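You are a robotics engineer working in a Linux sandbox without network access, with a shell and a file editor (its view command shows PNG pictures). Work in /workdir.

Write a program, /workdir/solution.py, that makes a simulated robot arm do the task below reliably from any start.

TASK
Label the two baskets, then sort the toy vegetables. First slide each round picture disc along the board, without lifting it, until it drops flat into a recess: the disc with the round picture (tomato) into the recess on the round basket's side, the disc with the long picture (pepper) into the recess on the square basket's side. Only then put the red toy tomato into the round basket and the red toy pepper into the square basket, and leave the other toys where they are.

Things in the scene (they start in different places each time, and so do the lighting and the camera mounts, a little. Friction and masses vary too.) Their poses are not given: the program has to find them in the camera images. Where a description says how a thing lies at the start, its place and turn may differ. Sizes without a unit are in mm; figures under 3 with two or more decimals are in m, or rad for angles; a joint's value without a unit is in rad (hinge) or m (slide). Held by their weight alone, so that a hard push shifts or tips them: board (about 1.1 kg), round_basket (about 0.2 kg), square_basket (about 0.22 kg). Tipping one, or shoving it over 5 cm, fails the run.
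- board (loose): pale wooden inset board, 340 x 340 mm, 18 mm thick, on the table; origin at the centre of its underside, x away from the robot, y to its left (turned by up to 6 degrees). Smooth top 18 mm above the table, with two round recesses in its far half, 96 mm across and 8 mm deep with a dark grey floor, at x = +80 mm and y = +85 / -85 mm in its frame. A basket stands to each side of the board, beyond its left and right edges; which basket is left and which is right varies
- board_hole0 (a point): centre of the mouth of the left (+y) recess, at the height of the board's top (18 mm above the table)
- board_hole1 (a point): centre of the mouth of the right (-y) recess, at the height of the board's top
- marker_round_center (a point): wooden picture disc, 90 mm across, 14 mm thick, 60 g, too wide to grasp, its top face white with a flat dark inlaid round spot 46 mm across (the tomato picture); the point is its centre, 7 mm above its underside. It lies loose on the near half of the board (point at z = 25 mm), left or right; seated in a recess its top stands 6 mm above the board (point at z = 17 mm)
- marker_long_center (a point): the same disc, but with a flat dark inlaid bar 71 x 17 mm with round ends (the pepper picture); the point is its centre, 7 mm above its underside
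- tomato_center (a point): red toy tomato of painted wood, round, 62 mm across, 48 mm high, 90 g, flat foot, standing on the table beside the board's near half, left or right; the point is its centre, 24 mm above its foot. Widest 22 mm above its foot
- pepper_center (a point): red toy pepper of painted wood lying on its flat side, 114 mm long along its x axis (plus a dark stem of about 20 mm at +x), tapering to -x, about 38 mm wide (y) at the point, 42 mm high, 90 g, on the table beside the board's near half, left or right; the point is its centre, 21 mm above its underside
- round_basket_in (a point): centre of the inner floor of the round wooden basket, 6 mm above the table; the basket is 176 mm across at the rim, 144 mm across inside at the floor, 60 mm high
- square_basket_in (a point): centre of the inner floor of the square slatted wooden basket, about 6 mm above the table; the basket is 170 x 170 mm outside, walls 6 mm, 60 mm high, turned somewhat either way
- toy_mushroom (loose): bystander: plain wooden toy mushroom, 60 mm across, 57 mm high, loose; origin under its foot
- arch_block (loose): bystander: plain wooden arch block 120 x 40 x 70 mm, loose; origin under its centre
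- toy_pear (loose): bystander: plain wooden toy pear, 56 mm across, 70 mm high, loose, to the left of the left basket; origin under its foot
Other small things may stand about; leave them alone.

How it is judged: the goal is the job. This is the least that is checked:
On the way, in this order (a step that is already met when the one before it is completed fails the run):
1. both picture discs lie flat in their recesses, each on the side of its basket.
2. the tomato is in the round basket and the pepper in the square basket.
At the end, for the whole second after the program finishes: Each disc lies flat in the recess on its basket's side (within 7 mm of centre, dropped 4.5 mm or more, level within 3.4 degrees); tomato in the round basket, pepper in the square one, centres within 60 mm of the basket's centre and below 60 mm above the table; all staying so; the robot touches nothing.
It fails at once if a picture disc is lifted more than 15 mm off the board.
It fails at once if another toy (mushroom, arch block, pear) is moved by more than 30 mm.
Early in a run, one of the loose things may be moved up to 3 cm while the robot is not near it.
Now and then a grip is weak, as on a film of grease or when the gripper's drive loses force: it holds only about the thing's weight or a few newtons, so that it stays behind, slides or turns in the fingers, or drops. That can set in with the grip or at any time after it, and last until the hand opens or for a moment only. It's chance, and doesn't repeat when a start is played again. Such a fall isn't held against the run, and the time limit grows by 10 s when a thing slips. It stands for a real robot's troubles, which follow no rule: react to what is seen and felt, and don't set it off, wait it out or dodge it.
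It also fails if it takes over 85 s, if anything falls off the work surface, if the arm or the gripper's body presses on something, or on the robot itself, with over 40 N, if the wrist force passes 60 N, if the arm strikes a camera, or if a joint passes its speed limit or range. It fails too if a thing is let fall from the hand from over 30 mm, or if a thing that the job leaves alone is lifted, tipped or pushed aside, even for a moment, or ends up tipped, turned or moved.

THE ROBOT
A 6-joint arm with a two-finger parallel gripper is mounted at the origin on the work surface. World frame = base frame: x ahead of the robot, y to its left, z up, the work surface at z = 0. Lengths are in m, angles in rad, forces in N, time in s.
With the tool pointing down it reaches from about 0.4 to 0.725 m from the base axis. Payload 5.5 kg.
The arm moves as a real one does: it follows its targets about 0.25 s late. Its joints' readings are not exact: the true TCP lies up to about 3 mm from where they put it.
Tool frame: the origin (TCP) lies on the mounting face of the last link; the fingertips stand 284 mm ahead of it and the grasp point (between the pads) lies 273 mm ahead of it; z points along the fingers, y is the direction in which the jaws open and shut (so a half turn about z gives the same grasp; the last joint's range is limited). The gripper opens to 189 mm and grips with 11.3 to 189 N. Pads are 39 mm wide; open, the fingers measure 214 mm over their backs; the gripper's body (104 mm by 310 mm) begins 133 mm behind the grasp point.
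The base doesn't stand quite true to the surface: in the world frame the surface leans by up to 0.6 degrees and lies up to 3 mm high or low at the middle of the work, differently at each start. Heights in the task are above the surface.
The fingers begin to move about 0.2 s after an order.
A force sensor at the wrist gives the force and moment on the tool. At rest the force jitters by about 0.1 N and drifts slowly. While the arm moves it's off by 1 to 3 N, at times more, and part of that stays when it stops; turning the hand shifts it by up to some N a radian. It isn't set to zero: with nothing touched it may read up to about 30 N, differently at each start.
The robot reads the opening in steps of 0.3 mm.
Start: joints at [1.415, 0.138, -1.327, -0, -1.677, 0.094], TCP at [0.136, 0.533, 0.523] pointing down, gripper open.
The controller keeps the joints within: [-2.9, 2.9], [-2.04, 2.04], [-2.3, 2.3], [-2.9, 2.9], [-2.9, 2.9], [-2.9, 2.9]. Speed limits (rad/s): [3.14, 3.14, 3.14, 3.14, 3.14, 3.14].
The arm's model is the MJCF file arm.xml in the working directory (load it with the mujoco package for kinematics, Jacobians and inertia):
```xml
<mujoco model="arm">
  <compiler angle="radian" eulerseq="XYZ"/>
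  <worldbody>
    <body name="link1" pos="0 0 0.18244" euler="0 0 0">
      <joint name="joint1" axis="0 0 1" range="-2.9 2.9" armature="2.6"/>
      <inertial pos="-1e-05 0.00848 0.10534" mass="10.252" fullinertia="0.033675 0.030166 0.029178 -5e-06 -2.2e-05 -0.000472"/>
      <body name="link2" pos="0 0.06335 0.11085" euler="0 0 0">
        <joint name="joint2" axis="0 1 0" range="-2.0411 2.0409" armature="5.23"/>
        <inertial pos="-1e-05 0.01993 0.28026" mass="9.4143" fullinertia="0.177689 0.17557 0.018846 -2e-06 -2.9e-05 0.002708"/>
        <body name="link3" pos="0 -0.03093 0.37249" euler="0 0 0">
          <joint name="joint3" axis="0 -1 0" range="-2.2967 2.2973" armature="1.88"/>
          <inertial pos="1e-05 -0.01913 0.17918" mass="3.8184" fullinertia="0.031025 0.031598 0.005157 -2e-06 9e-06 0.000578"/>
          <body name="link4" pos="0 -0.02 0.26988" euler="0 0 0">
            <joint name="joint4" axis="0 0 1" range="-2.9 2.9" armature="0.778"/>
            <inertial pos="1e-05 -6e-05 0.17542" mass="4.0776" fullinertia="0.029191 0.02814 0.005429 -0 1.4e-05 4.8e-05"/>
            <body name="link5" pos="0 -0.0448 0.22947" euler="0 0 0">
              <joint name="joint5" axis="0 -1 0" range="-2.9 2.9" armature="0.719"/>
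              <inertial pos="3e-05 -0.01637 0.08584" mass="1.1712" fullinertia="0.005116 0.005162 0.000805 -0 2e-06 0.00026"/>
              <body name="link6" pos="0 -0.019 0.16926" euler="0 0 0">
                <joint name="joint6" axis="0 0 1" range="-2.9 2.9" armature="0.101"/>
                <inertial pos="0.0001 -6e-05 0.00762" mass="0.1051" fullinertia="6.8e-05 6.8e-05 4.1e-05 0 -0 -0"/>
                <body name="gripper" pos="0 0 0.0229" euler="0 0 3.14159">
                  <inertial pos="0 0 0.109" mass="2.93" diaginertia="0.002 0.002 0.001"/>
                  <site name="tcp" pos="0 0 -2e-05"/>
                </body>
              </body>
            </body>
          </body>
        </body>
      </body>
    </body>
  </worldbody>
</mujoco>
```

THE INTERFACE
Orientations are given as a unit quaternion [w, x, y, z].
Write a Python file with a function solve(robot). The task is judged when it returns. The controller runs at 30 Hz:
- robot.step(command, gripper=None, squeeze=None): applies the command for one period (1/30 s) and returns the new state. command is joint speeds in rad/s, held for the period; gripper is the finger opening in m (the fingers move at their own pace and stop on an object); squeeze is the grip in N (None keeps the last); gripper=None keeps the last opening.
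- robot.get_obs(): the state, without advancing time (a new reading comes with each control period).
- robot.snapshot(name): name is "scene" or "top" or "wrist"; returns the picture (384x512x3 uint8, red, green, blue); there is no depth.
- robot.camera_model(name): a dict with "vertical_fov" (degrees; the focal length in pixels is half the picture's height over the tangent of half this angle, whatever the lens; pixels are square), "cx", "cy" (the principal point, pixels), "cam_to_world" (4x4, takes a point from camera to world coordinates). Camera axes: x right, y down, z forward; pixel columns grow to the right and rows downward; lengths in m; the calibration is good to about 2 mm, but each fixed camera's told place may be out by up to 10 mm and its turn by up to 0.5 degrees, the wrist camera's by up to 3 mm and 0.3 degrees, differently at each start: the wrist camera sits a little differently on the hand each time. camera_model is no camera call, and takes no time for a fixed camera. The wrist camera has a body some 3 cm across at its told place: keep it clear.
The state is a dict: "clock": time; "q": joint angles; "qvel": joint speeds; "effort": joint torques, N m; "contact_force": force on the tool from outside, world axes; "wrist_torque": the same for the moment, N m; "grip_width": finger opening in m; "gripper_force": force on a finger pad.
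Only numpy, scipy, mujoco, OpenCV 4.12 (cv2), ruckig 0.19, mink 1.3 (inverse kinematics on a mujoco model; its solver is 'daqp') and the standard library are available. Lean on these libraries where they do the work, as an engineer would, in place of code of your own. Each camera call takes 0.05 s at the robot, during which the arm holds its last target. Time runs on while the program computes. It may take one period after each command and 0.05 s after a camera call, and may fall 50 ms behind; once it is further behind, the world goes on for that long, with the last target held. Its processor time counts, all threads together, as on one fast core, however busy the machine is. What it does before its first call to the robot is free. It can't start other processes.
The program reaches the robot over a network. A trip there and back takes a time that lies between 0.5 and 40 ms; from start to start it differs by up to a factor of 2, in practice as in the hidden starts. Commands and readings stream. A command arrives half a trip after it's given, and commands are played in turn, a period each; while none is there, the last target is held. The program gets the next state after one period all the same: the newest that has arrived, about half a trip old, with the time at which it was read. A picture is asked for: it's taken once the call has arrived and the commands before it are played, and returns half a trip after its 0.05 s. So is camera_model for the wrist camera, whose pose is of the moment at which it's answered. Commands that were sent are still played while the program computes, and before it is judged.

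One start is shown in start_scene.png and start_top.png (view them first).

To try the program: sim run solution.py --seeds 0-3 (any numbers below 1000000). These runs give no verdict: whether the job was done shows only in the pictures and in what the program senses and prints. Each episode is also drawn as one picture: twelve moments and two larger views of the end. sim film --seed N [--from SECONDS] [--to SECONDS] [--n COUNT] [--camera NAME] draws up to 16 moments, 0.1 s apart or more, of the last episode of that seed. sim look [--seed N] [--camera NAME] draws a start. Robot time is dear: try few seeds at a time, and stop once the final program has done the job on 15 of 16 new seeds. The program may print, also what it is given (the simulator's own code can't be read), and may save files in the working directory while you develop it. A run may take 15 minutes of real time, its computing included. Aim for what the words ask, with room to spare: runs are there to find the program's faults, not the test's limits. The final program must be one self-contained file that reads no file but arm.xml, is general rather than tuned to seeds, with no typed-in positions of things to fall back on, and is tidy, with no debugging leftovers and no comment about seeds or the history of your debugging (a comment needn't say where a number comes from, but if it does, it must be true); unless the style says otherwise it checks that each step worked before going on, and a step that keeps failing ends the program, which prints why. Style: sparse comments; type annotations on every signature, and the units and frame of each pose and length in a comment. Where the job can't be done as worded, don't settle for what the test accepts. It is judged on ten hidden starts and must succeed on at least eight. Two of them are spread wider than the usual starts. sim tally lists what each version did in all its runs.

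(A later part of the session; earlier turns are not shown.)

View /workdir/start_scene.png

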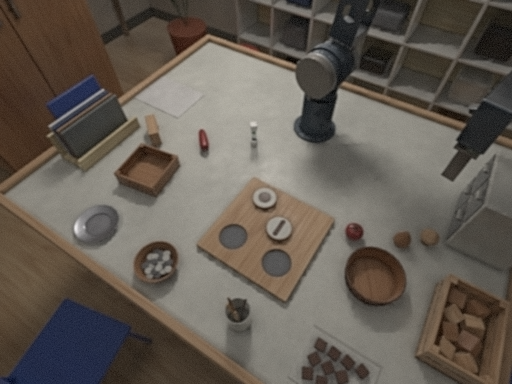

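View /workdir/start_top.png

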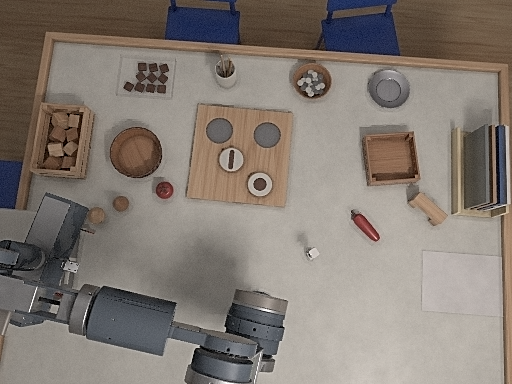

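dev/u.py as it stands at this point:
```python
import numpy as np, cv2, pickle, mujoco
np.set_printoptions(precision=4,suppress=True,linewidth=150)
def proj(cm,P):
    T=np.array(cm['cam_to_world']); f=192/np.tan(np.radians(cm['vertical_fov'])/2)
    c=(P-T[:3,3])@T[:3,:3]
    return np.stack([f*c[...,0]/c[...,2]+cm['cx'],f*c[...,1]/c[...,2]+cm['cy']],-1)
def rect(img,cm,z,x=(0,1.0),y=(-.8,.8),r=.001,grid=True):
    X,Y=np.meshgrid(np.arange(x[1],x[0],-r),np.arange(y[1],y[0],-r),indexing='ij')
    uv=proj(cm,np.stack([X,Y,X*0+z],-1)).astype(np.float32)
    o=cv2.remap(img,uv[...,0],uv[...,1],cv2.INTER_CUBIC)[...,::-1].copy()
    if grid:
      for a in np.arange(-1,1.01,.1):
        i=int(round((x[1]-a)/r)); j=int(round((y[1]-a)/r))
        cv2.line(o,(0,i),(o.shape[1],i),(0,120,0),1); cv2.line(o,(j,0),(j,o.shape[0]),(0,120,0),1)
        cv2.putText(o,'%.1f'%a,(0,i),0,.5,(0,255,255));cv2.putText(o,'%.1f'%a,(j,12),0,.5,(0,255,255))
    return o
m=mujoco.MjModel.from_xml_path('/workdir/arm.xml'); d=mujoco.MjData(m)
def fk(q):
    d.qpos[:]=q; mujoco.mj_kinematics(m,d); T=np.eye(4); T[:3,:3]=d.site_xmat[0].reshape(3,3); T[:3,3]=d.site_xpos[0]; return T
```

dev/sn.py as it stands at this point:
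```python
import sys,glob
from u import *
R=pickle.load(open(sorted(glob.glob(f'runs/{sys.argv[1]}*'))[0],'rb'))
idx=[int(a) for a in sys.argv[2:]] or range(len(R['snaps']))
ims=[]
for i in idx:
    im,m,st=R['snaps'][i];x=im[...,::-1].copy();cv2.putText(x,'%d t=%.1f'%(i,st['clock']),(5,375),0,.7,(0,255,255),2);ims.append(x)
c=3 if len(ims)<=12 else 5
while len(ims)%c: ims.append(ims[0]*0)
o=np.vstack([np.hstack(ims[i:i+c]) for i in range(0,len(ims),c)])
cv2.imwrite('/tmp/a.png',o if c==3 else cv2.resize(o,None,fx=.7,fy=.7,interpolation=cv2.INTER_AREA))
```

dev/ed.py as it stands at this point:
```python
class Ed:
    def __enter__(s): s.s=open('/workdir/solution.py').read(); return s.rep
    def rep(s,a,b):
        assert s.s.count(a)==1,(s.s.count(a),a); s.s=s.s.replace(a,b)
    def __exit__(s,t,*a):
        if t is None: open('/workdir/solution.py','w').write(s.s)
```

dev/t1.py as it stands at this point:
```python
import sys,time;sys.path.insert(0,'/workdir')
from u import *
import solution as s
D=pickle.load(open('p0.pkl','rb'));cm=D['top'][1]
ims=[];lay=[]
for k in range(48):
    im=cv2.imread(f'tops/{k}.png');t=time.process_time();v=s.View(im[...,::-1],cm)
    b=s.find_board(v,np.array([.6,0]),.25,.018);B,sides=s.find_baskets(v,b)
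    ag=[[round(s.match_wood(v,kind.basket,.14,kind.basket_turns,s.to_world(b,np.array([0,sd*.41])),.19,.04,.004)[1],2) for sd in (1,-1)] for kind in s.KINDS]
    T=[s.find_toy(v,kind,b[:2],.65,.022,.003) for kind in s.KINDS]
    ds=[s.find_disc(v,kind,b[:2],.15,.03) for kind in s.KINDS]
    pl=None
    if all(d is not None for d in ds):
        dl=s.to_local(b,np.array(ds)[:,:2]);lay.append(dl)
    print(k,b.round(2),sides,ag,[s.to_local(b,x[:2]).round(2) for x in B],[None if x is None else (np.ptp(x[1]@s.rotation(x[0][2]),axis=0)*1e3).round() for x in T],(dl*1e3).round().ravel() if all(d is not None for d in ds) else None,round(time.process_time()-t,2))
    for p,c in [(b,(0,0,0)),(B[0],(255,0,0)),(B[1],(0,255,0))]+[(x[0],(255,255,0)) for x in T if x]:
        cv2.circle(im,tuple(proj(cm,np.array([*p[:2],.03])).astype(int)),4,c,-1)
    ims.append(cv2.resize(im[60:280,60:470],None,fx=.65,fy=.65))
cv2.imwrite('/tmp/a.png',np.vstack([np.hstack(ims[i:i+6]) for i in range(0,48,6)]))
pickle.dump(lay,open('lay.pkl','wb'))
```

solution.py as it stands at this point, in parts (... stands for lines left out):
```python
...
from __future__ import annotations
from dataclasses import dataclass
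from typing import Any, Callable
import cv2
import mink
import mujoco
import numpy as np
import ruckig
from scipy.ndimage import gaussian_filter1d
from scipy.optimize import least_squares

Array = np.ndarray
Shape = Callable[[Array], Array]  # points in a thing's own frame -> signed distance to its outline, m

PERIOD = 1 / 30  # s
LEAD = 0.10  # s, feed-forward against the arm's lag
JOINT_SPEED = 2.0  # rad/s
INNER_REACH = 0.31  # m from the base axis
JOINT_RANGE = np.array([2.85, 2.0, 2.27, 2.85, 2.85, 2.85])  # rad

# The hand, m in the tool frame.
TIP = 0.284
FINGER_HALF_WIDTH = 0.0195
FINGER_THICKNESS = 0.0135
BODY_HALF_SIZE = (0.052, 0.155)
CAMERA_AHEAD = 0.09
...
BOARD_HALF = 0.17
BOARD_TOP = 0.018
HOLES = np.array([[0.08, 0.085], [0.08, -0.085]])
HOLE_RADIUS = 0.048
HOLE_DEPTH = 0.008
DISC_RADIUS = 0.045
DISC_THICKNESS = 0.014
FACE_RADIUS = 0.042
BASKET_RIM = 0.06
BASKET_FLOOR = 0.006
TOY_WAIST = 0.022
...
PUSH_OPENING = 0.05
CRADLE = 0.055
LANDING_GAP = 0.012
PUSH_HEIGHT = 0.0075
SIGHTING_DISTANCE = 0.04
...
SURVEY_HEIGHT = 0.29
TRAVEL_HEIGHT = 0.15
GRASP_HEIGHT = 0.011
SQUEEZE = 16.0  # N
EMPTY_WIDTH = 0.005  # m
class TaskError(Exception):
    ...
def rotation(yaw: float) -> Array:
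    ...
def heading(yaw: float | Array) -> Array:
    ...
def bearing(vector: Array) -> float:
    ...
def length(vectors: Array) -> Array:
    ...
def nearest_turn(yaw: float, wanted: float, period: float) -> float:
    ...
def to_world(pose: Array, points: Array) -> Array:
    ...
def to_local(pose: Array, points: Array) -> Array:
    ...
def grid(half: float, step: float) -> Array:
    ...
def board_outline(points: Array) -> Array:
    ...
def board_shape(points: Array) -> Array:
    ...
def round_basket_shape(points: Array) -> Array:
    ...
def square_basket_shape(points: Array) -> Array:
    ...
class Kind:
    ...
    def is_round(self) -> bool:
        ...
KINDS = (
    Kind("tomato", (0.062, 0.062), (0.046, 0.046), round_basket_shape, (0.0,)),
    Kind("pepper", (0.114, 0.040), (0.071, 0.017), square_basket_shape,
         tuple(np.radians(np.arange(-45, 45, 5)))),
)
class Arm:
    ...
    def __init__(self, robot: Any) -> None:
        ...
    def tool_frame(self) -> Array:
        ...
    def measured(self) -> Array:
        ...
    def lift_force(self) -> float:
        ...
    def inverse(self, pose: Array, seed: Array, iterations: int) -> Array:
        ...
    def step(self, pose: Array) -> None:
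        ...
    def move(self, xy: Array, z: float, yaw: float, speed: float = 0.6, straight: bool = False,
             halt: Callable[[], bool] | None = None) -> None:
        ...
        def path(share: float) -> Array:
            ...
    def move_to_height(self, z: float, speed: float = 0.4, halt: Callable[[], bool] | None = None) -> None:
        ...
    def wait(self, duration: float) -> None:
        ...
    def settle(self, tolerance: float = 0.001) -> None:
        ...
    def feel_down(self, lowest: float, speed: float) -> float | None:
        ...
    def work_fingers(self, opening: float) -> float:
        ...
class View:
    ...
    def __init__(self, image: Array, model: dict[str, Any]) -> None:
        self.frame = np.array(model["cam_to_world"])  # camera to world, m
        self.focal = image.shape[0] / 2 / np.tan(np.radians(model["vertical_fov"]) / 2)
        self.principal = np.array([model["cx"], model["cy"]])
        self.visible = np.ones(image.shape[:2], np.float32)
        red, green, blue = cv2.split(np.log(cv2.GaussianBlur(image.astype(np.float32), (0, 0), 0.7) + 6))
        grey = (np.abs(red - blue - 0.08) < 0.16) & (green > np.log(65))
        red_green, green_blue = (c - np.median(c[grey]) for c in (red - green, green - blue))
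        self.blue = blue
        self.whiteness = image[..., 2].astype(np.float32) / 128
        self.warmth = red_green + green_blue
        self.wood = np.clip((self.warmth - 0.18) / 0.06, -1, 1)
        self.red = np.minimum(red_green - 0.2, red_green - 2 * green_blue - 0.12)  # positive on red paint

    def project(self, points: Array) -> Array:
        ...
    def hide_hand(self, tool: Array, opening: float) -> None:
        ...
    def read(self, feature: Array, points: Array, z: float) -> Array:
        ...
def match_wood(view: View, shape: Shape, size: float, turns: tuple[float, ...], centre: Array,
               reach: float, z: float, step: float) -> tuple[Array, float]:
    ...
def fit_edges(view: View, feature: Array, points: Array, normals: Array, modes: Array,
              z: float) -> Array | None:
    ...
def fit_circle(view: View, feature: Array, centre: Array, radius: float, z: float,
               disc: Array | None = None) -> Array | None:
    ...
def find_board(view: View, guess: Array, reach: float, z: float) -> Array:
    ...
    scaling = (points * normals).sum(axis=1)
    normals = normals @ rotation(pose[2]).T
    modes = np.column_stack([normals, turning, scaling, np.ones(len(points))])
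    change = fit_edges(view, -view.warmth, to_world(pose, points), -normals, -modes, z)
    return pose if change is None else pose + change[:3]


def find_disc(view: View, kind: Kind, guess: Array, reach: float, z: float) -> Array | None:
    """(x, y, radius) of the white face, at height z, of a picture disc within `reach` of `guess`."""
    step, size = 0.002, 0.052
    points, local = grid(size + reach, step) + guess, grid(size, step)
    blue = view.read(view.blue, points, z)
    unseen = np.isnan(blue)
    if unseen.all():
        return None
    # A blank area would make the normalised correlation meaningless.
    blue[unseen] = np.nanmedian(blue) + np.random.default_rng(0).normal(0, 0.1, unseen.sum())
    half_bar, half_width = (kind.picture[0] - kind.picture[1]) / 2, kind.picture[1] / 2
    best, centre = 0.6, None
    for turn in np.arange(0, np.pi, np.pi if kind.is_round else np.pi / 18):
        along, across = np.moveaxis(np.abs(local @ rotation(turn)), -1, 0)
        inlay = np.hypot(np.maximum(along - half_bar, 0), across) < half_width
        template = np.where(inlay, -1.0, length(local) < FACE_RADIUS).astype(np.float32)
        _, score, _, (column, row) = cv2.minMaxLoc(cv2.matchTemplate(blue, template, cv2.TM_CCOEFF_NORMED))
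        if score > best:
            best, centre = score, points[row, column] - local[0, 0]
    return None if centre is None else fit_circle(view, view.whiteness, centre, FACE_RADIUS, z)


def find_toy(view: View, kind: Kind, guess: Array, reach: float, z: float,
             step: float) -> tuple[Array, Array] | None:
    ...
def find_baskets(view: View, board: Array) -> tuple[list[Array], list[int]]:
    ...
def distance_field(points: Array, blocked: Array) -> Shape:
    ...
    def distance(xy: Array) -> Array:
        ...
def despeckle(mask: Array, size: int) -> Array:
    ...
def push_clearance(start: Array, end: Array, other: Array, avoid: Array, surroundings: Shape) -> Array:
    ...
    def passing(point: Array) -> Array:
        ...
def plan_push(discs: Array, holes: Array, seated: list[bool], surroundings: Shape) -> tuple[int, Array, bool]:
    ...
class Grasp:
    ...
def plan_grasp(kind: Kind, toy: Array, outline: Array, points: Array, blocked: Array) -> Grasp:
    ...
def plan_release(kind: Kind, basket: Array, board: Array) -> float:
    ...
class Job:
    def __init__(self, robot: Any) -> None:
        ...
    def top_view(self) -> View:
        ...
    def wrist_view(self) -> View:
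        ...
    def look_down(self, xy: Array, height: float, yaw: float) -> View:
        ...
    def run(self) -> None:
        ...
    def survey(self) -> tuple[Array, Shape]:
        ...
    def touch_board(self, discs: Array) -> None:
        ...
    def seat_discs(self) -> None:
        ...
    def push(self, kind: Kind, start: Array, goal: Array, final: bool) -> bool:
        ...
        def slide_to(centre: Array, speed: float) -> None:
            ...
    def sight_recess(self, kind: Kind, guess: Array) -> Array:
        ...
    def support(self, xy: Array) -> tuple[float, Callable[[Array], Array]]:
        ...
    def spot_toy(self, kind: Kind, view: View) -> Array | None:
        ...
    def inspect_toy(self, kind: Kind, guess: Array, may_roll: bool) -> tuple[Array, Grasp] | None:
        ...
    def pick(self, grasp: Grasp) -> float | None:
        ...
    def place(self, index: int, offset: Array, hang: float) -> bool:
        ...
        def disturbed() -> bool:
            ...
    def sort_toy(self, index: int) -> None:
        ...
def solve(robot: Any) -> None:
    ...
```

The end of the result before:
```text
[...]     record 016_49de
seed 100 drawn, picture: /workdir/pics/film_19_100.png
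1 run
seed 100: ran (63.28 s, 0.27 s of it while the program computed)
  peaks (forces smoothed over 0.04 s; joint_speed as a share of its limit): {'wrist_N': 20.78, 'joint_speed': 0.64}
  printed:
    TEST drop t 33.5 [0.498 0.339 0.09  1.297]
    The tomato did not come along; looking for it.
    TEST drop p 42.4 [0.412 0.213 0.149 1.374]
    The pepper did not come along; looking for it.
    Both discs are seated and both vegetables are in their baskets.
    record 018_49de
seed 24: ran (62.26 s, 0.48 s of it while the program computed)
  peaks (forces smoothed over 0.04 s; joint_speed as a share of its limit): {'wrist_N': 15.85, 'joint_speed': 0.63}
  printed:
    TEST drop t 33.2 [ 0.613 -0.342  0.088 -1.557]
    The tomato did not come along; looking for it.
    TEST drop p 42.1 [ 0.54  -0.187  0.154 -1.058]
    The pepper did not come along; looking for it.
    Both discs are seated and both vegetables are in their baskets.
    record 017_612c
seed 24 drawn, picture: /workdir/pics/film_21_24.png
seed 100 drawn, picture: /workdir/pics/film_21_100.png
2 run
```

```bash
cd /workdir/dev; python -c "
from u import *
import glob
for n in ('016','017','018'):
  R=pickle.load(open(glob.glob('runs/%s*'%n)[0],'rb'));print(n,len(R['snaps']));print('\n'.join(t[:170] for t in R['txt'] if any(k in t for k in ('inspect','pick','place','feel'))))
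"; python sn.py 017; cat ../solution.py | sed -n '/^class Job/,$p'
```

View /tmp/a.png

```text
016 22
  6.5 feel_down (,0.0080,0.0070) -> 0.0154 
 25.5 inspect_toy (,tomato,[0.3538, -0.3206, -0.0943]) -> ([0.3521, -0.32, -0.5997],G(xy=[0.3521, -0.32] yaw=-0.56 open=0.0857 clr=0.0124)) 
 29.1 pick (,G(xy=[0.3521, -0.32] yaw=-0.56 open=0.0857 clr=0.0124)) -> 0.0110 
 32.2 place (,0,[0.0, 0.0],0.0110) -> False 
 35.6 inspect_toy (,tomato,[0.5154, -0.0576, -0.5997]) -> ([0.5298, -0.215, -0.9385],G(xy=[0.5298, -0.215] yaw=-1.61 open=0.0802 clr=0.0090)) 
 39.6 pick (,G(xy=[0.5298, -0.215] yaw=-1.61 open=0.0802 clr=0.0090)) -> 0.0110 
 46.7 feel_down (,0.0044,0.0110) -> 0.0147 
 47.9 place (,0,[0.0, 0.0],0.0110) -> True 
 51.8 inspect_toy (,tomato,[0.4962, 0.3377, 1.2985]) -> ([0.5132, 0.3535, -0.5287],G(xy=[0.5132, 0.3535] yaw=0.78 open=0.0777 clr=0.0060)) 
 53.7 inspect_toy (,pepper,[0.3487, 0.2893, -1.2319]) -> ([0.3303, 0.2951, -1.238],G(xy=[0.3303, 0.2951] yaw=1.90 open=0.0649 clr=0.0128)) 
 57.3 pick (,G(xy=[0.3303, 0.2951] yaw=1.90 open=0.0649 clr=0.0128)) -> 0.0110 
 63.0 place (,1,[0.0, 0.0],0.0110) -> False 
 65.9 inspect_toy (,pepper,[0.5083, -0.3248, -1.238]) -> ([0.5172, -0.3295, -0.8809],G(xy=[0.5172, -0.3295] yaw=-0.88 open=0.0684 clr=0.0126)) 
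017 19
  6.0 feel_down (,0.0080,0.0070) -> 0.0187 
 24.8 inspect_toy (,tomato,[0.3146, 0.3089, 1.3805]) -> ([0.3086, 0.3015, 0.6214],G(xy=[0.3086, 0.3015] yaw=0.77 open=0.0855 clr=0.0126)) 
 28.4 pick (,G(xy=[0.3086, 0.3015] yaw=0.77 open=0.0855 clr=0.0126)) -> 0.0110 
 34.4 place (,0,[0.0, 0.0],0.0110) -> False 
 36.0 inspect_toy (,tomato,[0.6104, -0.3411, 0.6214]) -> ([0.6118, -0.3426, -1.3589],G(xy=[0.6118, -0.3426] yaw=-0.51 open=0.0881 clr=0.0120)) 
 37.8 inspect_toy (,pepper,[0.476, -0.2769, 1.3562]) -> ([0.4709, -0.2831, 1.3443],G(xy=[0.4709, -0.2831] yaw=-1.80 open=0.0651 clr=0.0124)) 
 41.3 pick (,G(xy=[0.4709, -0.2831] yaw=-1.80 open=0.0651 clr=0.0124)) -> 0.0110 
 44.6 place (,1,[0.0, 0.0],0.0110) -> False 
 48.8 inspect_toy (,pepper,[0.6002, -0.0235, 1.3443]) -> ([0.5796, -0.0813, -0.2894],G(xy=[0.5796, -0.0813] yaw=-0.29 open=0.0650 clr=0.0130)) 
 52.2 pick (,G(xy=[0.5796, -0.0813] yaw=-0.29 open=0.0650 clr=0.0130)) -> 0.0110 
 58.6 feel_down (,0.0077,0.0110) -> 0.0219 
 59.8 place (,1,[0.0, 0.0],0.0110) -> True 
 60.8 inspect_toy (,pepper,[0.5296, 0.4003, 2.0944]) -> ([0.5304, 0.4004, -1.0492],G(xy=[0.5304, 0.4004] yaw=2.09 open=0.0678 clr=0.0130)) 
018 19
  6.5 feel_down (,0.0080,0.0070) -> 0.0153 
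 25.4 inspect_toy (,tomato,[0.3528, -0.3209, -0.2777]) -> ([0.3525, -0.3196, -0.7676],G(xy=[0.3525, -0.3196] yaw=-0.56 open=0.0855 clr=0.0120)) 
 29.0 pick (,G(xy=[0.3525, -0.3196] yaw=-0.56 open=0.0855 clr=0.0120)) -> 0.0110 
 34.7 place (,0,[0.0, 0.0],0.0110) -> False 
 36.2 inspect_toy (,tomato,[0.4951, 0.3366, -0.7676]) -> ([0.4972, 0.3358, -0.627],G(xy=[0.4972, 0.3358] yaw=0.07 open=0.0880 clr=0.0116)) 
 38.0 inspect_toy (,pepper,[0.3485, 0.2892, -1.2295]) -> ([0.3303, 0.2951, -1.2369],G(xy=[0.3303, 0.2951] yaw=1.90 open=0.0646 clr=0.0130)) 
 41.6 pick (,G(xy=[0.3303, 0.2951] yaw=1.90 open=0.0646 clr=0.0130)) -> 0.0110 
 44.6 place (,1,[0.0, 0.0],0.0110) -> False 
 49.3 inspect_toy (,pepper,[0.4894, 0.0593, -1.2369]) -> ([0.4686, 0.126, 0.9818],G(xy=[0.4686, 0.126] yaw=0.98 open=0.0646 clr=0.0130)) 
 52.8 pick (,G(xy=[0.4686, 0.126] yaw=0.98 open=0.0646 clr=0.0130)) -> 0.0110 
 59.5 feel_down (,0.0043,0.0110) -> 0.0148 
 60.7 place (,1,[0.0, 0.0],0.0110) -> True 
 61.9 inspect_toy (,pepper,[0.5105, -0.326, -0.8727]) -> ([0.5098, -0.3257, -0.8742],G(xy=[0.5098, -0.3257] yaw=-0.87 open=0.0684 clr=0.0126)) 
class Job:
    def __init__(self, robot: Any) -> None:
        self.robot = robot
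        self.arm = Arm(robot)
        self.home = self.arm.target.copy()  # hand pose that leaves the top camera's view free
        self.table = 0.0  # z of the table at the board, m
        self.camera_shift = np.zeros(2)  # correction to the wrist camera's place, m along and left of the hand
        self.face_radius = FACE_RADIUS  # m, a disc's white face as the wrist camera measures it while pushing
        self.top_shift = np.zeros(2)  # correction to (x, y) found by the top camera, m

        view = self.top_view()
        self.board = find_board(view, np.array([0.6, 0.0]), 0.25, BOARD_TOP)  # flat pose
        self.baskets, sides = find_baskets(view, self.board)  # flat poses
        self.holes = HOLES[sides]  # each disc's recess, board frame
        self.first_view = view

    def top_view(self) -> View:
        return View(self.robot.snapshot("top"), self.robot.camera_model("top"))

    def wrist_view(self) -> View:
        self.arm.settle()
        view = View(self.robot.snapshot("wrist"), self.robot.camera_model("wrist"))
        view.frame[:2, 3] += rotation(self.arm.target[3]) @ self.camera_shift
        view.hide_hand(self.arm.tool_frame(), self.arm.state["grip_width"])
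        return view

    def look_down(self, xy: Array, height: float, yaw: float) -> View:
        """A wrist picture from straight above (x, y), with the fingertips `height` above the table."""
        hand = xy - CAMERA_AHEAD * heading(yaw)
        self.arm.move(hand * max(1.0, INNER_REACH / length(hand)), self.table + height, yaw)
        return self.wrist_view()

    def run(self) -> None:
        self.seat_discs()
        for index in range(len(KINDS)):
            self.sort_toy(index)

    def survey(self) -> tuple[Array, Shape]:
        """Update the board's pose; the discs' (x, y) and the room for the fingers, in the board's frame."""
        top = self.table + BOARD_TOP
        for _ in range(3):
            view = self.look_down(to_world(self.board, np.array([-0.01, 0.0])), SURVEY_HEIGHT, self.board[2])
            self.board = find_board(view, self.board[:2], 0.07, top)
            discs = [find_disc(view, kind, self.board[:2], 0.15, top + DISC_THICKNESS - HOLE_DEPTH / 2)
                     for kind in KINDS]
            if all(disc is not None for disc in discs):
                points = grid(0.3, 0.003)
                world = to_world(self.board, points)
                things = (view.read(view.wood, world, top + 0.012) > 0) & (board_outline(points) > 0.006)
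                blocked = despeckle(things, 2) | (length(world) < INNER_REACH - 0.004)
                return to_local(self.board, np.array(discs)[:, :2]), distance_field(points, blocked)
        raise TaskError("the two picture discs are not to be seen on the board")

    def touch_board(self, discs: Array) -> None:
        """Find the table's height by touching a free spot of the board; `discs` is in the board's frame."""
        spots = grid(0.12, 0.01).reshape(-1, 2)
        tips = spots[:, None] + [[0.0, PUSH_OPENING / 2 + 0.006], [0.0, -PUSH_OPENING / 2 - 0.006]]
        to_discs = length(tips[:, :, None] - discs).min(axis=(1, 2)) - DISC_RADIUS - FINGER_HALF_WIDTH
        on_solid = -board_shape(tips).min(axis=1)
        spot = spots[np.argmax(np.minimum(np.minimum(to_discs, on_solid + 0.02), 0.04) - 0.1 * length(spots))]
        self.arm.move(to_world(self.board, spot), BOARD_TOP + 0.04, self.board[2])
        self.arm.move_to_height(BOARD_TOP + 0.008)
        touch = self.arm.feel_down(BOARD_TOP - 0.01, 0.007)
        if touch is None:
            raise TaskError("the fingers did not feel the board")
        self.table = touch - BOARD_TOP
        self.arm.move_to_height(touch + 0.04)

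    def seat_discs(self) -> None:
        self.arm.opening = PUSH_OPENING
        seen_from_top = self.board[:2]
        discs, surroundings = self.survey()
        self.top_shift = self.board[:2] - seen_from_top
        self.baskets = [basket + [*self.top_shift, 0.0] for basket in self.baskets]
        self.touch_board(discs)
        seated = [False, False]
        for _ in range(8):
            index, goal, final = plan_push(discs, self.holes, seated, surroundings)
            seated[index] = self.push(KINDS[index], to_world(self.board, discs[index]),
                                      to_world(self.board, goal), final)
            self.arm.move_to_height(self.table + BOARD_TOP + 0.04)
            discs, surroundings = self.survey()
            seated = [flat and bool(off < 0.007) for flat, off in zip(seated, length(discs - self.holes))]
            if all(seated):
                return
        raise TaskError("the discs would not drop flat into their recesses")

    def push(self, kind: Kind, start: Array, goal: Array, final: bool) -> bool:
        """Slide a disc from `start` to `goal` (x, y); whether it then lies flat in its recess."""
        arm, top = self.arm, self.table + BOARD_TOP
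        yaw = bearing(goal - start)
        ahead = heading(yaw)

        def slide_to(centre: Array, speed: float) -> None:
            arm.move(centre - CRADLE * ahead, top + PUSH_HEIGHT, yaw, speed, straight=True)

        arm.move(start - (CRADLE + LANDING_GAP) * ahead, top + 0.035, yaw)
        disc = find_disc(self.wrist_view(), kind, start, 0.02, top + DISC_THICKNESS)
        if disc is None or length(disc[:2] - start) > 0.01:
            print(f"The {kind.name} disc has moved; looking again.")
            return False
        slide_to(disc[:2] - LANDING_GAP * ahead, 0.15)
        arm.settle(0.003)
        if not final:
            slide_to(goal, 0.12)
            slide_to(goal - 0.005 * ahead, 0.12)
            arm.settle(0.003)
            return False

        if length(goal - start) > SIGHTING_DISTANCE + 0.015:
            slide_to(goal - SIGHTING_DISTANCE * ahead, 0.12)
            goal = self.sight_recess(kind, goal)
        slide_to(goal + 0.002 * ahead, 0.05)
        slide_to(goal - 0.004 * ahead, 0.05)
        disc = find_disc(self.wrist_view(), kind, goal, 0.02, top + DISC_THICKNESS - HOLE_DEPTH)
        # A face that is still above its seated height looks too large.
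        flat = disc is not None and length(disc[:2] - goal) < 0.005 and disc[2] < 1.008 * self.face_radius
        if not flat:
            print(f"The {kind.name} disc is not flat in its recess yet.")
        return bool(flat)

    def sight_recess(self, kind: Kind, guess: Array) -> Array:
        """Calibrate the wrist camera on the cradled disc; the (x, y) of the recess just ahead of it."""
        view, top = self.wrist_view(), self.table + BOARD_TOP
        hand = self.arm.measured()
        cradled = to_world(hand, np.array([CRADLE, 0.0]))
        disc = find_disc(view, kind, cradled, 0.02, top + DISC_THICKNESS)
        if disc is None or length(disc[:2] - cradled) > 0.01:
            return guess
        hole = fit_circle(view, -view.warmth, guess, HOLE_RADIUS, top - HOLE_DEPTH / 2, disc[:2])
        error = cradled - disc[:2]
        self.camera_shift = self.camera_shift + error @ rotation(hand[3])
        self.face_radius = disc[2]
        return (guess if hole is None else hole[:2]) + error

    def support(self, xy: Array) -> tuple[float, Callable[[Array], Array]]:
        """The z of what a toy at (x, y) lies on, and a test for the points at which that is free floor."""
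        if board_outline(to_local(self.board, xy)) < 0:
            return self.table + BOARD_TOP, lambda points: board_outline(to_local(self.board, points)) < 0.01
        for kind, basket in zip(KINDS, self.baskets):
            if kind.basket(to_local(basket, xy)) < 0:
                return self.table + BASKET_FLOOR, lambda points: kind.basket(to_local(basket, points)) < -0.014
        return self.table, lambda points: np.zeros(points.shape[:-1], bool)

    def spot_toy(self, kind: Kind, view: View) -> Array | None:
        """Rough flat pose of a toy in a top camera picture."""
        found = find_toy(view, kind, self.board[:2], 0.65, TOY_WAIST, 0.003)
        return None if found is None else found[0] + [*self.top_shift, 0.0]

    def inspect_toy(self, kind: Kind, guess: Array, may_roll: bool) -> tuple[Array, Grasp] | None:
        """A toy's flat pose and a grasp for it, from close above the flat pose `guess`."""
        over, toy, result = guess[:2], guess, None
        for _ in range(6):
            outward = bearing(toy)
            yaw = outward if kind.is_round else nearest_turn(toy[2], outward, np.pi)
            view = self.look_down(over, TRAVEL_HEIGHT, yaw)
            floor, is_floor = self.support(toy[:2])
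            found = find_toy(view, kind, toy[:2], 0.25, floor + TOY_WAIST, 0.001)
            if found is None:
                return None
            moved = length(found[0][:2] - toy[:2])
            toy, outline = found
            if length(toy[:2] - over) > 0.045 or (may_roll and moved > 0.003):
                over = toy[:2]
                self.arm.wait(0.3)
                continue
            points = grid(0.12, 0.001) + toy[:2]
            blocked = (view.read(view.wood, points, floor + 0.04) > 0) & ~is_floor(points)
            grasp = plan_grasp(kind, toy, outline, points, blocked)
            if grasp.clearance > 0.009 or result is not None:
                return toy, grasp
            # A narrow gap shows its true width only from straight above.
            over, result = grasp.tight_spot, (toy, grasp)
        return result

    def pick(self, grasp: Grasp) -> float | None:
        """Grasp a toy and lift it; how far its underside is below the fingertips, m, if it came along."""
        arm, floor = self.arm, self.support(grasp.xy)[0]
        arm.opening, arm.emptied_at = grasp.opening, None
        arm.move(grasp.xy, self.table + 0.095, grasp.yaw)
        arm.settle(0.002)
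        if grasp.clearance > 0.0035:
            arm.move_to_height(floor + GRASP_HEIGHT, 0.2)
        else:
            arm.move_to_height(self.table + 0.078)
            arm.feel_down(floor + GRASP_HEIGHT + 0.004, 0.015)
        arm.settle(0.004)
        hang = arm.target[2] - floor
        deep_enough = hang < TOY_WAIST + 0.005
        if deep_enough:
            arm.work_fingers(0.0)
        arm.move_to_height(self.table + TRAVEL_HEIGHT, 0.25)
        return hang if deep_enough and arm.emptied_at is None else None

    def place(self, index: int, offset: Array, hang: float) -> bool:
        """Set the held toy down in its basket; whether it stayed in the hand until then.

        The toy's centre is at `offset` (m, along and left of the hand), its underside `hang` m below the tips.
        """
        arm, kind, basket = self.arm, KINDS[index], self.baskets[index]
        yaw = plan_release(kind, basket, self.board)
        arm.move(basket[:2] - 0.05 * heading(yaw), self.table + TRAVEL_HEIGHT, yaw, 0.3)
        for _ in range(3):
            basket, agreement = match_wood(self.wrist_view(), kind.basket, 0.14, kind.basket_turns, basket[:2],
                                           0.07, self.table + BASKET_RIM, 0.002)
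            if agreement > 0.5:
                break
            basket = self.baskets[index]
            arm.move_to_height(arm.target[2] + 0.04)
        else:
            raise TaskError(f"the {kind.name}'s basket is not where it was seen")
        self.baskets[index] = basket
        if arm.emptied_at is not None:
            return False
        if not kind.is_round:
            yaw = nearest_turn(basket[2] + np.pi / 4, yaw, np.pi / 2)
        resting = self.table + BASKET_FLOOR + hang
        width, grip, force = arm.state["grip_width"], arm.state["gripper_force"], arm.lift_force()

        def disturbed() -> bool:
            return (arm.state["grip_width"] < width - 0.003 or arm.state["gripper_force"] < 0.25 * grip
                    or arm.lift_force() > force + 8.0)

        arm.move(basket[:2] - rotation(yaw) @ offset, self.table + 0.11, yaw, 0.3)
        arm.move_to_height(resting + 0.013, 0.065, halt=disturbed)
        held = arm.emptied_at is None
        if held:
            arm.feel_down(resting - 0.01, 0.011)
            arm.work_fingers(max(arm.state["grip_width"], kind.size[1]) + 0.016)
        arm.move_to_height(self.table + 0.11)
        return held

    def sort_toy(self, index: int) -> None:
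        arm, kind = self.arm, KINDS[index]
        guess, slipped = self.spot_toy(kind, self.first_view), False
        for _ in range(6):
            if guess is None:
                arm.move(self.home[:2], self.home[2], self.home[3])
                arm.settle(0.01)
                guess = self.spot_toy(kind, self.top_view())
            if guess is None:
                continue
            arm.opening = kind.size[1] + 0.02
            seen = self.inspect_toy(kind, guess, may_roll=slipped)
            if seen is None:
                guess = None
                continue
            toy, grasp = seen
            if length(toy[:2] - self.baskets[index][:2]) < 0.05:
                return
            offset = to_local(np.append(grasp.xy, grasp.yaw), toy[:2])
            hang = self.pick(grasp)
            slipped = hang is None or not self.place(index, offset, hang)
            if slipped:
                print(f"The {kind.name} did not come along; looking for it.")
                guess = toy if arm.emptied_at is None else np.append(arm.emptied_at, toy[2])
            else:
                guess = np.append(self.baskets[index][:2], arm.target[3])
        raise TaskError(f"the {kind.name} could not be put into its basket")


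def solve(robot: Any) -> None:
    try:
        Job(robot).run()
    except TaskError as error:
        print(f"Stopped: {error}.")
    else:
        print("Both discs are seated and both vegetables are in their baskets.")
```

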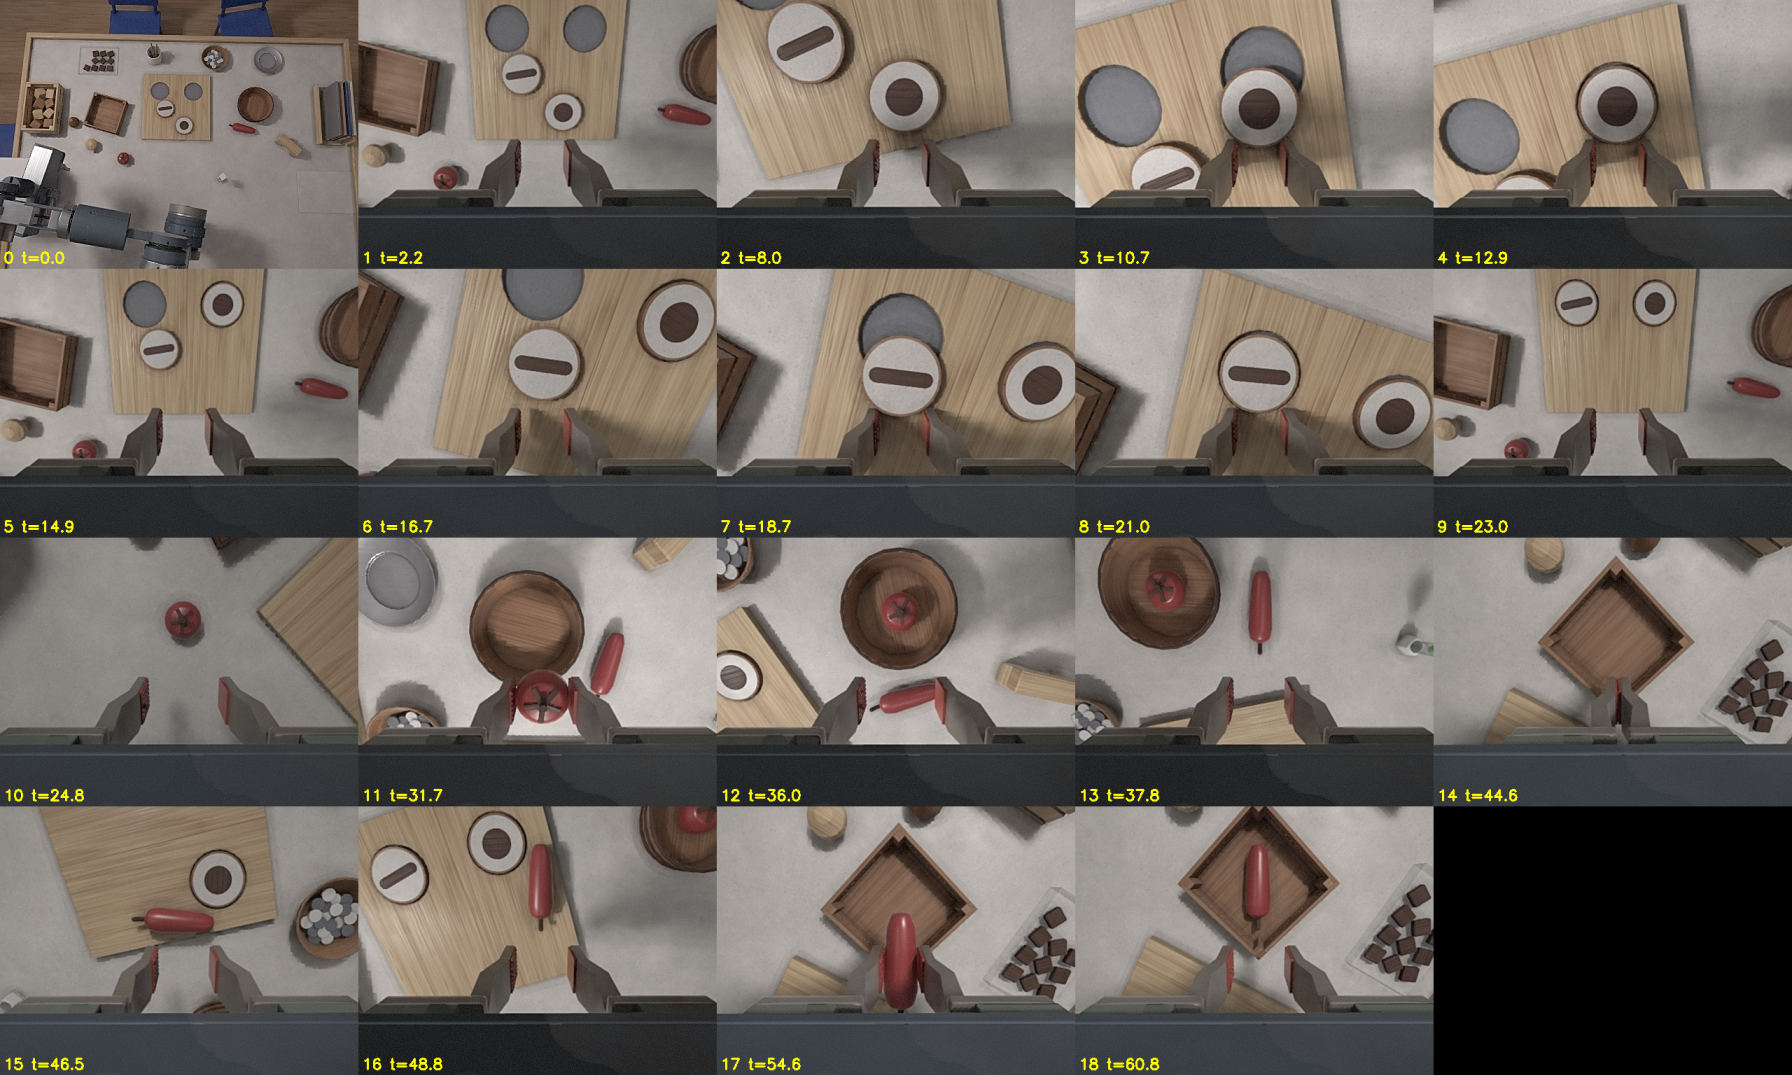

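```bash
cd /workdir/dev; cat > t6.py <<'E'
import sys,glob,re;sys.path.insert(0,'/workdir')
from u import *
import solution as s
sc=[];mm=cv2.minMaxLoc
def spy(a): r=mm(a);sc.append(r[1]);return r
s.cv2.minMaxLoc=spy
for f in sorted(glob.glob('runs/*'))[int(sys.argv[1]):int(sys.argv[2])]:
    R=pickle.load(open(f,'rb'));T=R['txt'];nums=lambda t:[float(x) for x in re.findall(r'-?\d+\.\d+',t.split('->')[1])]
    im,cm,o=R['snaps'][1];v=s.View(im,cm);v.hide_hand(fk(o['q']),o['grip_width']);D=[np.array(nums(t)[:2]) for t in T if 'find_disc' in t][:2];M=[]
    for k in (0,1):
        for j in (0,1): sc.clear();s.find_disc(v,s.KINDS[k],D[j],.02,.028);M.append(round(max(sc),2))
    near=[]
    for im,cm,o in R['snaps']:
        F=fk(o['q']);p=F[:3,3]+.284*F[:3,2]
        if p[2]<.07:
            v=s.View(im,cm);v.hide_hand(F,o['grip_width']);sc.clear()
            for k in s.KINDS:s.find_disc(v,k,p[:2]+.06*F[:2,0],.02,.03)
            near.append(max(sc))
    rr=[(round(nums(T[i+1])[2]/nums(T[i-1])[2],3),round(1e3*np.linalg.norm(np.array(nums(T[i+1])[:2])-nums(t)[:2]),1)) for i,t in enumerate(T) if 'sight' in t]
    print(f[5:13],M,round(min(near),2),[(a,float(b)) for a,b in rr],[nums(t)[2:] for t in T if 'sight' in t][-1],'agree',[nums(t)[3] for t in T if 'match' in t][5:][-2:],'clr',[nums(t)[-1] for t in T if 'plan_grasp' in t])
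E
python t6.py 1 13
```

```text
001_a437 [0.88, 0.38, 0.5, 0.76] 0.69 [(1.0, 2.1), (1.0, 0.6)] [0.002, -0.0003] agree [0.9598, 0.9759] clr [0.012, 0.012, 0.0128, 0.013]
002_8740 [0.92, 0.43, 0.51, 0.87] 0.75 [(0.998, 0.9), (0.998, 1.2)] [0.0008, -0.0034] agree [0.9576, 0.9212] clr [0.0122, 0.012, 0.006, 0.007, 0.012]
003_612c [0.9, 0.41, 0.47, 0.84] 0.64 [(1.0, 2.5), (0.998, 2.4)] [-0.0025, -0.0037] agree [0.9612, 0.9883] clr [0.0126, 0.012, 0.0126, 0.013]
004_5cfb [0.83, 0.43, 0.47, 0.87] 0.56 [(1.0, 2.5), (0.998, 0.9)] [0.0008, -0.0005] agree [0.8508, 0.9419] clr [0.0124, 0.0116, 0.012, 0.0128]
005_b229 [0.86, 0.44, 0.49, 0.89] 0.68 [(0.998, 1.0), (0.998, 0.9)] [-0.0011, -0.0] agree [0.9483, 0.9521] clr [0.013, 0.0124, 0.0064, 0.008, 0.0122]
006_698c [0.87, 0.42, 0.51, 0.81] 0.7 [(0.998, 0.9), (1.0, 0.7)] [0.0009, -0.0008] agree [0.9119, 0.9527] clr [0.0126, 0.012, 0.012, 0.012]
007_9d67 [0.83, 0.43, 0.45, 0.87] 0.55 [(0.998, 1.6), (0.998, 1.0)] [0.0014, 0.0008] agree [0.9168, 0.9315] clr [0.0124, 0.012, 0.0124, 0.012]
008_09b4 [0.83, 0.44, 0.49, 0.9] 0.61 [(0.998, 1.5), (1.0, 1.5)] [-0.0015, -0.001] agree [0.9328, 0.9631] clr [0.0122, 0.012, 0.012, 0.012]
009_0286 [0.83, 0.43, 0.45, 0.87] 0.56 [(1.0, 2.0), (1.0, 2.2)] [0.0015, -0.0005] agree [0.9592, 0.9725] clr [0.0126, 0.0126, 0.012, 0.013]
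010_49de [0.83, 0.43, 0.52, 0.86] 0.63 [(0.995, 1.8), (0.998, 1.5)] [0.0017, -0.0008] agree [0.889, 0.9494] clr [0.0124, 0.012, 0.0124, 0.0124, 0.0128]
011_91ac [0.88, 0.42, 0.49, 0.81] 0.63 [(0.998, 2.2), (0.998, 1.9)] [0.0018, -0.0013] agree [0.9309, 0.981] clr [0.0124, 0.012, 0.0122, 0.0126]
012_436b [0.92, 0.44, 0.48, 0.88] 0.67 [(1.0, 3.0), (0.995, 1.3)] [-0.0004, 0.0016] agree [0.9394, 0.9596] clr [0.012, 0.0124, 0.0124, 0.013]
```

```bash
cd /workdir/dev; python - <<'E'
from ed import Ed
with Ed() as rep:
    rep('''def find_disc(view: View, kind: Kind, guess: Array, reach: float, z: float) -> Array | None:
''','''def find_disc(view: View, kind: Kind, guess: Array, reach: float, z: float,
              least_match: float = 0.35) -> Array | None:
''')
    rep("best, centre = 0.6, None","best, centre = least_match, None")
    rep('''    # A blank area would make the normalised correlation meaningless.
    blue[unseen] = np.nanmedian(blue) + np.random.default_rng(0).normal(0, 0.1, unseen.sum())
''','''    blue = np.maximum(blue - np.nanmedian(blue), -0.6)
    # A blank area would make the normalised correlation meaningless.
    blue[unseen] = np.random.default_rng(0).normal(0, 0.1, unseen.sum())
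''')
    rep('''            discs = [find_disc(view, kind, self.board[:2], 0.15, top + DISC_THICKNESS - HOLE_DEPTH / 2)
                     for kind in KINDS]
            if all(disc is not None for disc in discs):
''','''            face = top + DISC_THICKNESS - HOLE_DEPTH / 2
            discs = [find_disc(view, kind, self.board[:2], 0.15, face, least_match=0.55) for kind in KINDS]
            if all(disc is not None for disc in discs) and length(discs[0][:2] - discs[1][:2]) > DISC_RADIUS:
''')
    rep("        self.blue = blue\n        self.whiteness = image[..., 2].astype(np.float32) / 128\n","        self.log_blue = blue\n        self.whiteness = image[..., 2].astype(np.float32) / 128\n")
    rep("view.read(view.blue,","view.read(view.log_blue,")
    rep('''        on_solid = -board_shape(tips).min(axis=1)
''','''        on_solid = (-board_shape(tips)).max(axis=1)
''')
    rep('''    def run(self) -> None:
        self.seat_discs()
        for index in range(len(KINDS)):
            self.sort_toy(index)

''','')
    rep('''        Job(robot).run()
''','''        job = Job(robot)
        job.seat_discs()
        for index in range(len(KINDS)):
            job.sort_toy(index)
''')
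    rep('''    def sort_toy(self, index: int) -> None:
''','''    def sort_toy(self, index: int) -> None:
        """Look for a toy and move it until it is seen lying in its basket."""
''')
    rep("class Job:\n",'class Job:\n    """What is known of the scene, and the steps that act on it."""\n\n')
    rep('''        view = self.top_view()
        self.board = find_board(view, np.array([0.6, 0.0]), 0.25, BOARD_TOP)  # flat pose
        self.baskets, sides = find_baskets(view, self.board)  # flat poses
        self.holes = HOLES[sides]  # each disc's recess, board frame
        self.first_view = view
''','''        self.first_view = self.top_view()
        self.board = find_board(self.first_view, np.array([MID_REACH, 0.0]), 0.25, BOARD_TOP)  # flat pose
        self.baskets, sides = find_baskets(self.first_view, self.board)  # flat poses
        self.holes = HOLES[sides]  # (x, y) of each disc's recess, m in the board's frame
''')
    rep("INNER_REACH = 0.31  # m from the base axis\n","INNER_REACH = 0.31  # m from the base axis\nMID_REACH = 0.56  # m from the base axis\n")
    rep("JOINT_RANGE = np.array([2.85, 2.0, 2.27,","JOINT_RANGE = np.array([2.85, 2.0, 2.275,")
E
python t6.py 1 13 | cut -c1-45; python t1.py | wc -l; python - <<'E'
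import sys,glob;sys.path.insert(0,'/workdir')
from u import *
import solution as s
# every recorded survey, also darkened, brightened and tinted
bad=n=0
for f in sorted(glob.glob('runs/*'))[1:13]:
  R=pickle.load(open(f,'rb'))
  for g in [(1,1,1),(.6,.6,.6),(1.25,1.25,1.25),(1.06,1,.94),(.94,1,1.06)]:
    t=lambda im:np.clip(im*np.array(g),0,255).astype(np.uint8)
    v=s.View(t(R['snaps'][0][0]),R['snaps'][0][1]);b=s.find_board(v,np.array([.56,0]),.25,.018);B,sd=s.find_baskets(v,b)
    res=[sd]+[s.find_toy(v,k,b[:2],.65,.022,.003) is not None for k in s.KINDS]
    for im,cm,o in R['snaps'][1:]:
      F=fk(o['q'])
      if F[2,3]>.55:
        v=s.View(t(im),cm);v.hide_hand(F,o['grip_width']);b=s.find_board(v,b[:2],.07,.018);res+=[s.find_disc(v,k,b[:2],.15,.028,.55) is not None for k in s.KINDS]
    if g==(1,1,1):ref=res
    n+=1
    if res!=ref or not all(res): bad+=1;print(f,g,res)
print(n,bad)
E
```

```text
001_a437 [0.89, 0.41, 0.5, 0.81] 0.77 [(1.0, 
002_8740 [0.92, 0.44, 0.51, 0.87] 0.78 [(0.99
003_612c [0.9, 0.43, 0.49, 0.86] 0.64 [(1.0, 
004_5cfb [0.86, 0.44, 0.48, 0.87] 0.64 [(1.0,
005_b229 [0.88, 0.45, 0.5, 0.9] 0.77 [(0.998,
006_698c [0.88, 0.43, 0.51, 0.84] 0.73 [(0.99
007_9d67 [0.83, 0.43, 0.45, 0.87] 0.59 [(0.99
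008_09b4 [0.85, 0.44, 0.5, 0.9] 0.69 [(0.998,
009_0286 [0.86, 0.43, 0.46, 0.87] 0.67 [(1.0,
010_49de [0.83, 0.43, 0.52, 0.86] 0.66 [(0.99
011_91ac [0.89, 0.42, 0.5, 0.82] 0.65 [(0.998
012_436b [0.92, 0.44, 0.5, 0.9] 0.76 [(1.0, 3
48
Traceback (most recent call last):
  File "<stdin>", line 15, in <module>
  File "/workdir/solution.py", line 381, in find_board
    raise TaskError("the board is not to be seen")
solution.TaskError: the board is not to be seen
```

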